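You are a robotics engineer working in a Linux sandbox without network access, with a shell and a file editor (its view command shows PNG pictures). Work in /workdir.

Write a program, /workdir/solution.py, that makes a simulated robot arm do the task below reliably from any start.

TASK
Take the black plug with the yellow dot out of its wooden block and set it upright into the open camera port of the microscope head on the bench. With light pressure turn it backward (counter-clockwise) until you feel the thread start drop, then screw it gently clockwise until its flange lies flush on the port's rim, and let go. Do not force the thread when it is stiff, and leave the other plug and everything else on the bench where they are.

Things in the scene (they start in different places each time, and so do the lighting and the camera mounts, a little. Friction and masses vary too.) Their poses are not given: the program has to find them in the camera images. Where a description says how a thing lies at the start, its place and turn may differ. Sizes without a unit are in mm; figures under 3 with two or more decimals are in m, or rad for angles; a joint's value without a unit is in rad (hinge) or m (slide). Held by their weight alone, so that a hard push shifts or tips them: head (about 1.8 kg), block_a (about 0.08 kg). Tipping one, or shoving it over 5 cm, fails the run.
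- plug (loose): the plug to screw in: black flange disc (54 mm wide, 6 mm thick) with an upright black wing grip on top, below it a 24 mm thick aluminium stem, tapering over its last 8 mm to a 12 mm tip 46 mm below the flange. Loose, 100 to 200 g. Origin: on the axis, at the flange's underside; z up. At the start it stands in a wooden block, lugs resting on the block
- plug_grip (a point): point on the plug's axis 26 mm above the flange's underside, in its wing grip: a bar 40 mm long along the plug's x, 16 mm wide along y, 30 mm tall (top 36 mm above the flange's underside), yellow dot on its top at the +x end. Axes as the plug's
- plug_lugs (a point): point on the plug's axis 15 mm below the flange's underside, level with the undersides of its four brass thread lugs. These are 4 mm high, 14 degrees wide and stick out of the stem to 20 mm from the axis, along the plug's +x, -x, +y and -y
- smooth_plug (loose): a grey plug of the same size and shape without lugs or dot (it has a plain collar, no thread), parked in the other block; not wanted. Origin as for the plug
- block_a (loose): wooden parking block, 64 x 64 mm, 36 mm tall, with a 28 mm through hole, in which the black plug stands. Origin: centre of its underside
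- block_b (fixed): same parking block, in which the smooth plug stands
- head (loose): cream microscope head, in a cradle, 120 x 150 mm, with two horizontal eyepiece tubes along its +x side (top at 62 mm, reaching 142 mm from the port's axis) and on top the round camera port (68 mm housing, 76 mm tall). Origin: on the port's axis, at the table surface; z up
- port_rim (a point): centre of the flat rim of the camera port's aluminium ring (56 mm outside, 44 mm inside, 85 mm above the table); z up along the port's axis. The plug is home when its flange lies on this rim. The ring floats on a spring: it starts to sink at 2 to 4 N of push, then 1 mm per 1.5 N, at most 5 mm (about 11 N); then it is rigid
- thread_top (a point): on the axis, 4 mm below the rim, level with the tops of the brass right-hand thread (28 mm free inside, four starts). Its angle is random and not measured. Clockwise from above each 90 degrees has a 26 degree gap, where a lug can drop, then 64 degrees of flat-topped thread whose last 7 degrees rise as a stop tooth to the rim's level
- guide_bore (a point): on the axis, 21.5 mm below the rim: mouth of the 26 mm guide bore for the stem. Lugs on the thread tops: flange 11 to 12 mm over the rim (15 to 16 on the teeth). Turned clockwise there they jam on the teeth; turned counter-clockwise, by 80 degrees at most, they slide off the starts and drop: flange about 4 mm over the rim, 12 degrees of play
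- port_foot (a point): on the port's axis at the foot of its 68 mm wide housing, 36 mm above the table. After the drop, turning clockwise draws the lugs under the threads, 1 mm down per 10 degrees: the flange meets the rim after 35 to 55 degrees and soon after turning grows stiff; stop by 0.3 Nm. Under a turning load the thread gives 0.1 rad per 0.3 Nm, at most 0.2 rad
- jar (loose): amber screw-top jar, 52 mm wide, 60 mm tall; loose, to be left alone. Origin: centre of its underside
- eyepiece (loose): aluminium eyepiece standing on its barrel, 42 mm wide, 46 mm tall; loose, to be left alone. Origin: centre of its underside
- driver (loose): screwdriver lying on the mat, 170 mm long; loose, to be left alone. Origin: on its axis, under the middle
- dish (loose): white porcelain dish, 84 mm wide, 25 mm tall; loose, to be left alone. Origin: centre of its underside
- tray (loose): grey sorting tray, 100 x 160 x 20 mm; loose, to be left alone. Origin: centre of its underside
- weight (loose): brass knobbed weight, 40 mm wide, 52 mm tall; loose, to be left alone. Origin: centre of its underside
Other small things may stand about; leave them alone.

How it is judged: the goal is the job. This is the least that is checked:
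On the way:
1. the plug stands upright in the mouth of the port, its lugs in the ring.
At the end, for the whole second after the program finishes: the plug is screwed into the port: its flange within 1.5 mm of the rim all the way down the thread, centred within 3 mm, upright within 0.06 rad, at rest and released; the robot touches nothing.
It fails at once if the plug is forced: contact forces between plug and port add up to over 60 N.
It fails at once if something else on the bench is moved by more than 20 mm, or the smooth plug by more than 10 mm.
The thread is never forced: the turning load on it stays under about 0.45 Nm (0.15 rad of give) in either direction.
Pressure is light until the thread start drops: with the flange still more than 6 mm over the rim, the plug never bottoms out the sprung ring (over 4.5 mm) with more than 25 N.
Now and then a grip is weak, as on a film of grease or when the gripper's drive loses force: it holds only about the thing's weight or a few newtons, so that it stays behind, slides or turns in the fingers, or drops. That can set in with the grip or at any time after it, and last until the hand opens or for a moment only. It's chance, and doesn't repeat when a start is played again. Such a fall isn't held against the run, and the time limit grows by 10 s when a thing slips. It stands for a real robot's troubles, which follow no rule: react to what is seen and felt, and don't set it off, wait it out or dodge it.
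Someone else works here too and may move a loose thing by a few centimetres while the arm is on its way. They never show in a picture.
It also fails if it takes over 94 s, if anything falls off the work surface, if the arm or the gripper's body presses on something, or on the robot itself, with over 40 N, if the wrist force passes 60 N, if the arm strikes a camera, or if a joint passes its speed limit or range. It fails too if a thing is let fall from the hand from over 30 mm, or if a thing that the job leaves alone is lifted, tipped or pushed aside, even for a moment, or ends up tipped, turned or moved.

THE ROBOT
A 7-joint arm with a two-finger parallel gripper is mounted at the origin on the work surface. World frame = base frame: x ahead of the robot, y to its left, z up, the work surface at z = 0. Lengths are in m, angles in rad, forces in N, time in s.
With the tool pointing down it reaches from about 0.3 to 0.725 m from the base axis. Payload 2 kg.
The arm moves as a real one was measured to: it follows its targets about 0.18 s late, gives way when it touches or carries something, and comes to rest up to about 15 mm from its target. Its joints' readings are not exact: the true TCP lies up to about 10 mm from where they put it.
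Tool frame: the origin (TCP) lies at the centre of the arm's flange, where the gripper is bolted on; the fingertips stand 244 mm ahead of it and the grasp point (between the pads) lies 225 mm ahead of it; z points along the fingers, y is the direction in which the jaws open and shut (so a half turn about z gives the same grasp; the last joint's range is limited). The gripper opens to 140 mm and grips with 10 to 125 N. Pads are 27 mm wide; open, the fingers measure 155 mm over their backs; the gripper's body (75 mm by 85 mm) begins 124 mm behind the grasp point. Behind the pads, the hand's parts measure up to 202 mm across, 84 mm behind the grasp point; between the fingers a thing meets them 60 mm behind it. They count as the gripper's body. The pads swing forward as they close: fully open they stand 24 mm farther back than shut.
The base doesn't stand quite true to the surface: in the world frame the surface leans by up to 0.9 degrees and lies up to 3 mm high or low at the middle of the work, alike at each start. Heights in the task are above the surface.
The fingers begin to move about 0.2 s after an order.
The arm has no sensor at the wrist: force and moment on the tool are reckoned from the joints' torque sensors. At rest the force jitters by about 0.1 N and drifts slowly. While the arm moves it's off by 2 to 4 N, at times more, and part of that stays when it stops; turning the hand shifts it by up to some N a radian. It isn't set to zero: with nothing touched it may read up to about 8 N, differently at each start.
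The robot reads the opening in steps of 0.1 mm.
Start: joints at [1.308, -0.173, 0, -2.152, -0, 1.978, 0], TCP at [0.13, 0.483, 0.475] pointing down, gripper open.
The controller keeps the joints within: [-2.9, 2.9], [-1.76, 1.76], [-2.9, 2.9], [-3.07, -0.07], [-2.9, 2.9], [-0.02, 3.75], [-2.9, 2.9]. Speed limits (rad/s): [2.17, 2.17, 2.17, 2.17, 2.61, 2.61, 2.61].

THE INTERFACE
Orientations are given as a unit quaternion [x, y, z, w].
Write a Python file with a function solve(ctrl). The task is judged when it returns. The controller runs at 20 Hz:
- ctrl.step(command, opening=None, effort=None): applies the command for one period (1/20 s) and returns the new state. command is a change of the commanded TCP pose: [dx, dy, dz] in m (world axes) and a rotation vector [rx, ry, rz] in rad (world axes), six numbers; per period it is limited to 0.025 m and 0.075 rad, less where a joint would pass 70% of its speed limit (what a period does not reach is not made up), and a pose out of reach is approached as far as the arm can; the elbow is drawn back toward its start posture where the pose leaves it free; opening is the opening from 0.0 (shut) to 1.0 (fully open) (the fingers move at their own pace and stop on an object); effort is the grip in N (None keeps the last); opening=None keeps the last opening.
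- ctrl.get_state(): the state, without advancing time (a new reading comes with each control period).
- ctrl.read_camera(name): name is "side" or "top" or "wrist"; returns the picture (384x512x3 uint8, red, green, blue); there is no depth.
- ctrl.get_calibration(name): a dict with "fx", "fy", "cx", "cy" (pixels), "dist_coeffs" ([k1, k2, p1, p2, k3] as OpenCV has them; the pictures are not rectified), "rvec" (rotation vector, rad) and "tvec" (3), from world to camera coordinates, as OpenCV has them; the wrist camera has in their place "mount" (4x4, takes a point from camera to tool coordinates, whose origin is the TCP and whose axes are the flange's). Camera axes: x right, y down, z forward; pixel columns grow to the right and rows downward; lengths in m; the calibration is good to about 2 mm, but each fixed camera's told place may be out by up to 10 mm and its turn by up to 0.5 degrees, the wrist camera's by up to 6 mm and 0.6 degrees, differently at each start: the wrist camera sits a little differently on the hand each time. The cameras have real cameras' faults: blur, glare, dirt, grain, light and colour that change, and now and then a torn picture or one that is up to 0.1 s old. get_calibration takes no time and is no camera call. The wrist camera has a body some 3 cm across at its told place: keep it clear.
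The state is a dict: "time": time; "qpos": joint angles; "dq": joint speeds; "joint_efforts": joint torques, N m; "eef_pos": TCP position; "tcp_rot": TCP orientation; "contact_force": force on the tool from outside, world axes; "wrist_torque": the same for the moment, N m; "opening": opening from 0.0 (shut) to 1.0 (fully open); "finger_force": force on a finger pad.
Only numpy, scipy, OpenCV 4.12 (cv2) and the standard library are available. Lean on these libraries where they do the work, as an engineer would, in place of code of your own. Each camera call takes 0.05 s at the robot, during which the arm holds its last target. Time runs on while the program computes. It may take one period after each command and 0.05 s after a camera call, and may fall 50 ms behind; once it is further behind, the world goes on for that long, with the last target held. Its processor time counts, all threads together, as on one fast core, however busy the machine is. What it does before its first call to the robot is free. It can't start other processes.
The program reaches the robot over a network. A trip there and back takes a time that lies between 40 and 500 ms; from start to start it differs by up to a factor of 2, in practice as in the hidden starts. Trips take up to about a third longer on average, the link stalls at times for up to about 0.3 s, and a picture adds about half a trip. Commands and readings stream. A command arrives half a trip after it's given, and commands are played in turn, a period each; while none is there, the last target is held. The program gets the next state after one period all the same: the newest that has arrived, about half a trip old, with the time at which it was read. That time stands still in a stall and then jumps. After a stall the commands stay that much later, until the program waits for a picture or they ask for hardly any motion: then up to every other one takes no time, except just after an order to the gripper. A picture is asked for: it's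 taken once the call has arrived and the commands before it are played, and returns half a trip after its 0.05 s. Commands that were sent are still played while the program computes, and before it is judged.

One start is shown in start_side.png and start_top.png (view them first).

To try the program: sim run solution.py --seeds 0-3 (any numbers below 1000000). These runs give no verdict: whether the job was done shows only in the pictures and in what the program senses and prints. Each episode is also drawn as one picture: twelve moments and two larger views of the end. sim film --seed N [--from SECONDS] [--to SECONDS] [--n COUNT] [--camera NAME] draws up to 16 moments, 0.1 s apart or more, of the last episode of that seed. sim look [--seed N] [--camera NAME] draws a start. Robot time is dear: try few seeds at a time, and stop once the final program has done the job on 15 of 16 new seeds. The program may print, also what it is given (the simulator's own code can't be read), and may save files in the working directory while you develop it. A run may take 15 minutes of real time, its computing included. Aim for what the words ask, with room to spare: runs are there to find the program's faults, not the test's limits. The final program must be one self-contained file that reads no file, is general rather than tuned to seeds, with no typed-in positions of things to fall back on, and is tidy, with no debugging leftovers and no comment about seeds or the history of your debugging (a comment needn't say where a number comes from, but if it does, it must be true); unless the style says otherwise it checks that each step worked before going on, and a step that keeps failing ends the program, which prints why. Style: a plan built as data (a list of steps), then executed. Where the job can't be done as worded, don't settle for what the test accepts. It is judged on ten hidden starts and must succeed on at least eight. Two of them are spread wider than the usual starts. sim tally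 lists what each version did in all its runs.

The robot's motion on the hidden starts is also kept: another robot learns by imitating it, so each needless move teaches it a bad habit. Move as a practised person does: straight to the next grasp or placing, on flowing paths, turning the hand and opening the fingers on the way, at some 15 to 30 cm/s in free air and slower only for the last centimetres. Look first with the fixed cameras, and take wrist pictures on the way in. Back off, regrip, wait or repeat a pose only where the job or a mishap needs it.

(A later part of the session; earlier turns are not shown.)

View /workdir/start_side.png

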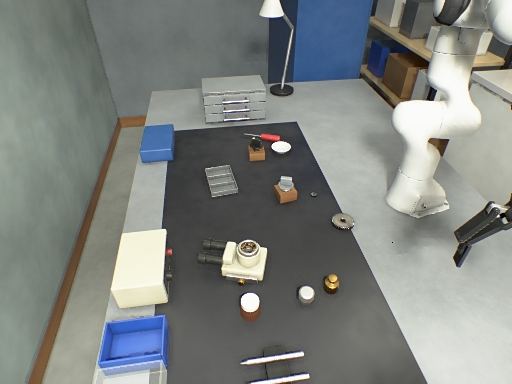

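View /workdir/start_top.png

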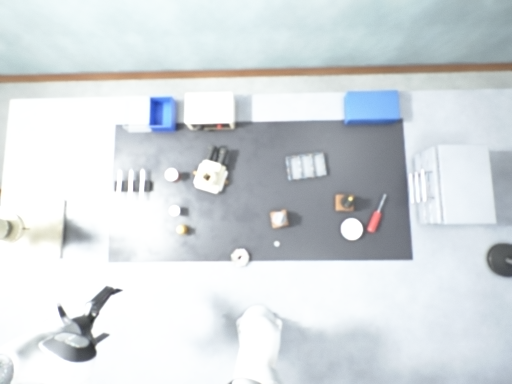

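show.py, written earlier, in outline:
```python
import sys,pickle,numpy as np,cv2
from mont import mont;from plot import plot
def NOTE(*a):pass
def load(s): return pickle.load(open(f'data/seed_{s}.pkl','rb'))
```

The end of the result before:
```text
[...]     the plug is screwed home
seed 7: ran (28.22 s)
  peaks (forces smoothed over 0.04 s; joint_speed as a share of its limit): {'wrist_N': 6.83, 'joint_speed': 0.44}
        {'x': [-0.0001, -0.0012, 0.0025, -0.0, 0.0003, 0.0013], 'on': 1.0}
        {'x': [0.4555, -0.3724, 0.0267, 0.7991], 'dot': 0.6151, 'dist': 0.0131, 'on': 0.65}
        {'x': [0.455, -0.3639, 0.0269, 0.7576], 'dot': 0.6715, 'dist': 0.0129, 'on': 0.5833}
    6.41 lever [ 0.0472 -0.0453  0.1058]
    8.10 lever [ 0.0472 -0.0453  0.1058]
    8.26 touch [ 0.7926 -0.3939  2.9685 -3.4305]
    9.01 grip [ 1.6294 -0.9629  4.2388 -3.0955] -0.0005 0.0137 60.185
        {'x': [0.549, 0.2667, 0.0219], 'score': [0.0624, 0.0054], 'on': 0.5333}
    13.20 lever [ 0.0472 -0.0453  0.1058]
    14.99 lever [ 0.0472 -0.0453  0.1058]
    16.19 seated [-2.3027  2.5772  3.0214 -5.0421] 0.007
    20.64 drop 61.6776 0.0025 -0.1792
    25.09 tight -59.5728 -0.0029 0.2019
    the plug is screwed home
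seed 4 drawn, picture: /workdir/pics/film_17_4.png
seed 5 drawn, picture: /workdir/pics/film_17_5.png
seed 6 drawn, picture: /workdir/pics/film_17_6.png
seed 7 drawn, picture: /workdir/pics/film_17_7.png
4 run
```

```bash
cd /workdir; cat > turnplot.py <<'E'
from show import *
P_=[]
for sd in sys.argv[1:]:
    L=load(sd);S=[l[3] for l in L['log']];t=np.array([s['time'] for s in S]);ref=np.array([l[0] for l in L['log']]);P=np.array([hand_pose(s) for s in S])
    n={};[n.setdefault(x[3],x[0]) for x in L['notes'] if x[2]=='STEP'];i=n['grip the plug'];j=n['find the thread start'];k=n['set it into the port']
    F=Feel(S[:i],S[k+8:k+22]);W=np.array([tool_wrench(s) for s in S]);ld=(W-F.zero)@F.gain.T;lev=(P[:,2]-.025-L['job']['port'][2])*1e3
    m=slice(j-30,None);t=t[m]
    tilt=np.array([Rotation.from_quat(s['tcp_rot']).as_matrix()[:2,2] for s in S])
    P_+=[(f'{sd} level, yaw/5, dx dy',t,np.c_[np.clip(lev,-5,20),np.degrees(P[:,3]-P[j,3])/5,(P[:,:2]-P[j,:2])*1e3][m].clip(-15,20)),('F est',t,ld[m,:3]),('Tz est/raw',t,np.c_[-ld[:,5],-(W-F.zero)[:,5]][m])]
plot(P_,'p.png',H=160)
E
python3 turnplot.py 4 5 6 7
```

View /workdir/p.png

View /workdir/m.png

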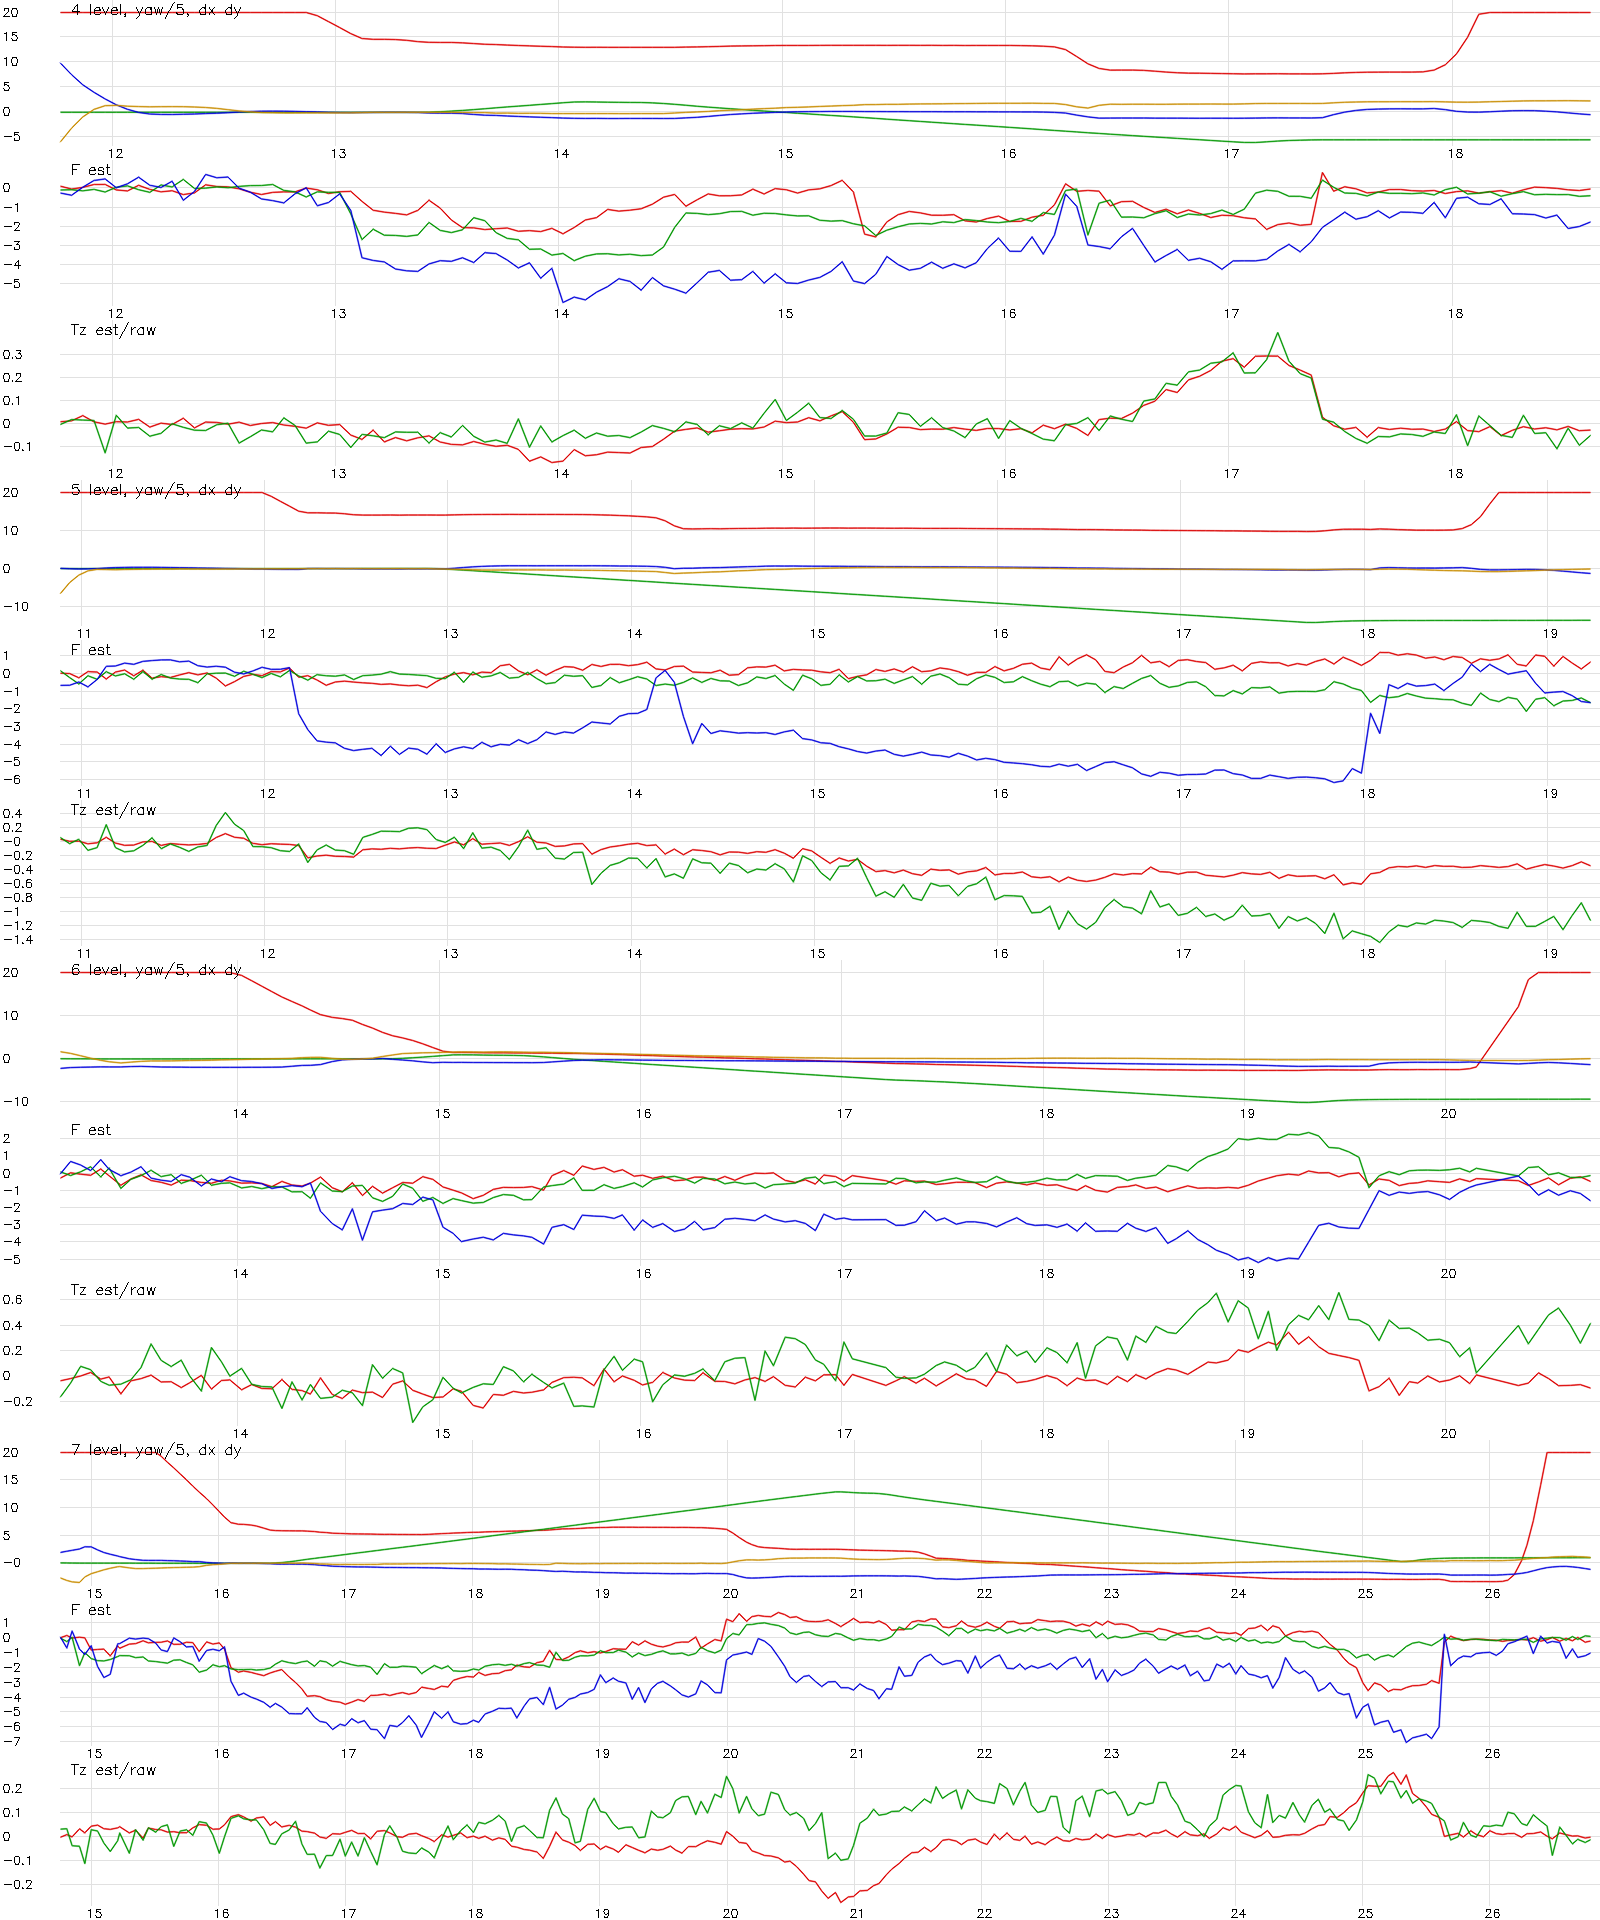

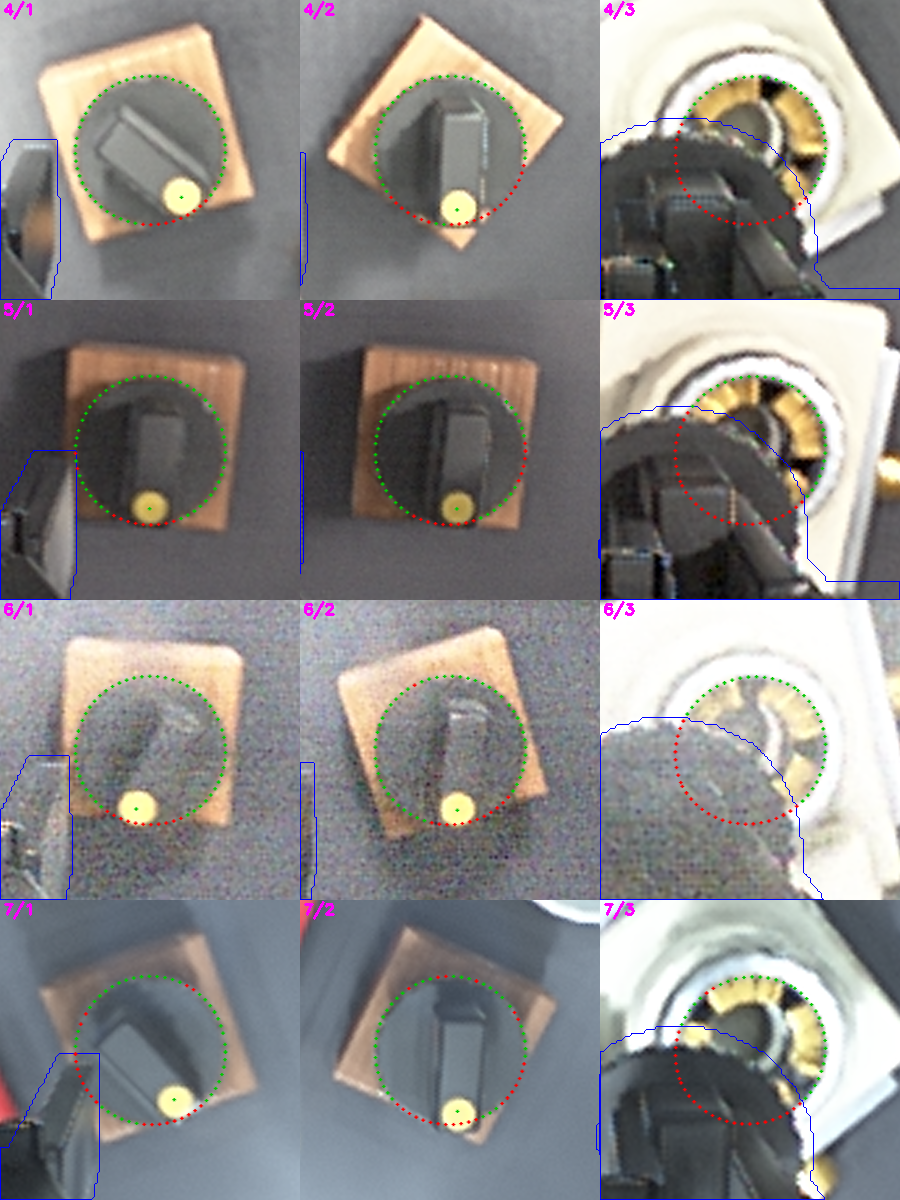

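```bash
cd /workdir; cat > defl.py <<'E'
from show import *
P_=[]
for sd in sys.argv[1:]:
    L=load(sd);S=[l[3] for l in L['log']];t=np.array([s['time'] for s in S]);P=np.array([hand_pose(s) for s in S])
    n={};[n.setdefault(x[3],x[0]) for x in L['notes'] if x[2]=='STEP'];i=n['grip the plug'];j=n['find the thread start'];k=n['set it into the port']
    F=Feel(S[:i],S[k+8:k+22]);W=np.array([tool_wrench(s) for s in S]);ld=(W-F.zero)@F.gain.T
    I=range(j-10,len(S)-15);out=[]
    for a in I:
        s=S[a];J=jacobian(s['qpos']);K=JOINT_STIFFNESS+J.T@TOOL_STIFFNESS@J;D=np.diag([4,6,5,5,3,2,1.])+J.T@np.diag([37]*3+[2.]*3)@J;r=[]
        for d in(1,2,3,4):
            l=L['log'][a-d];e=np.r_[l[1]-s['eef_pos'],(Rotation.from_quat(l[2])*Rotation.from_quat(s['tcp_rot']).inv()).as_rotvec()]
            r.append((K@np.linalg.pinv(J)@e-D@s['dq'])[6])
        out.append(r)
    out=np.array(out);tt=np.array(I)*.05
    P_+=[(f'{sd} tau7 by delay 1..4',tt,out.clip(-1.6,1.6)),('Tz est, dt',tt,np.c_[-ld[I,5],(np.diff(t,prepend=0)[I]-.05),S_ if 0 else np.array([S[a]['dq'][6] for a in I])])]
plot(P_,'p.png',H=190)
E
python3 defl.py 0 4 5 6 7
```

View /workdir/p.png

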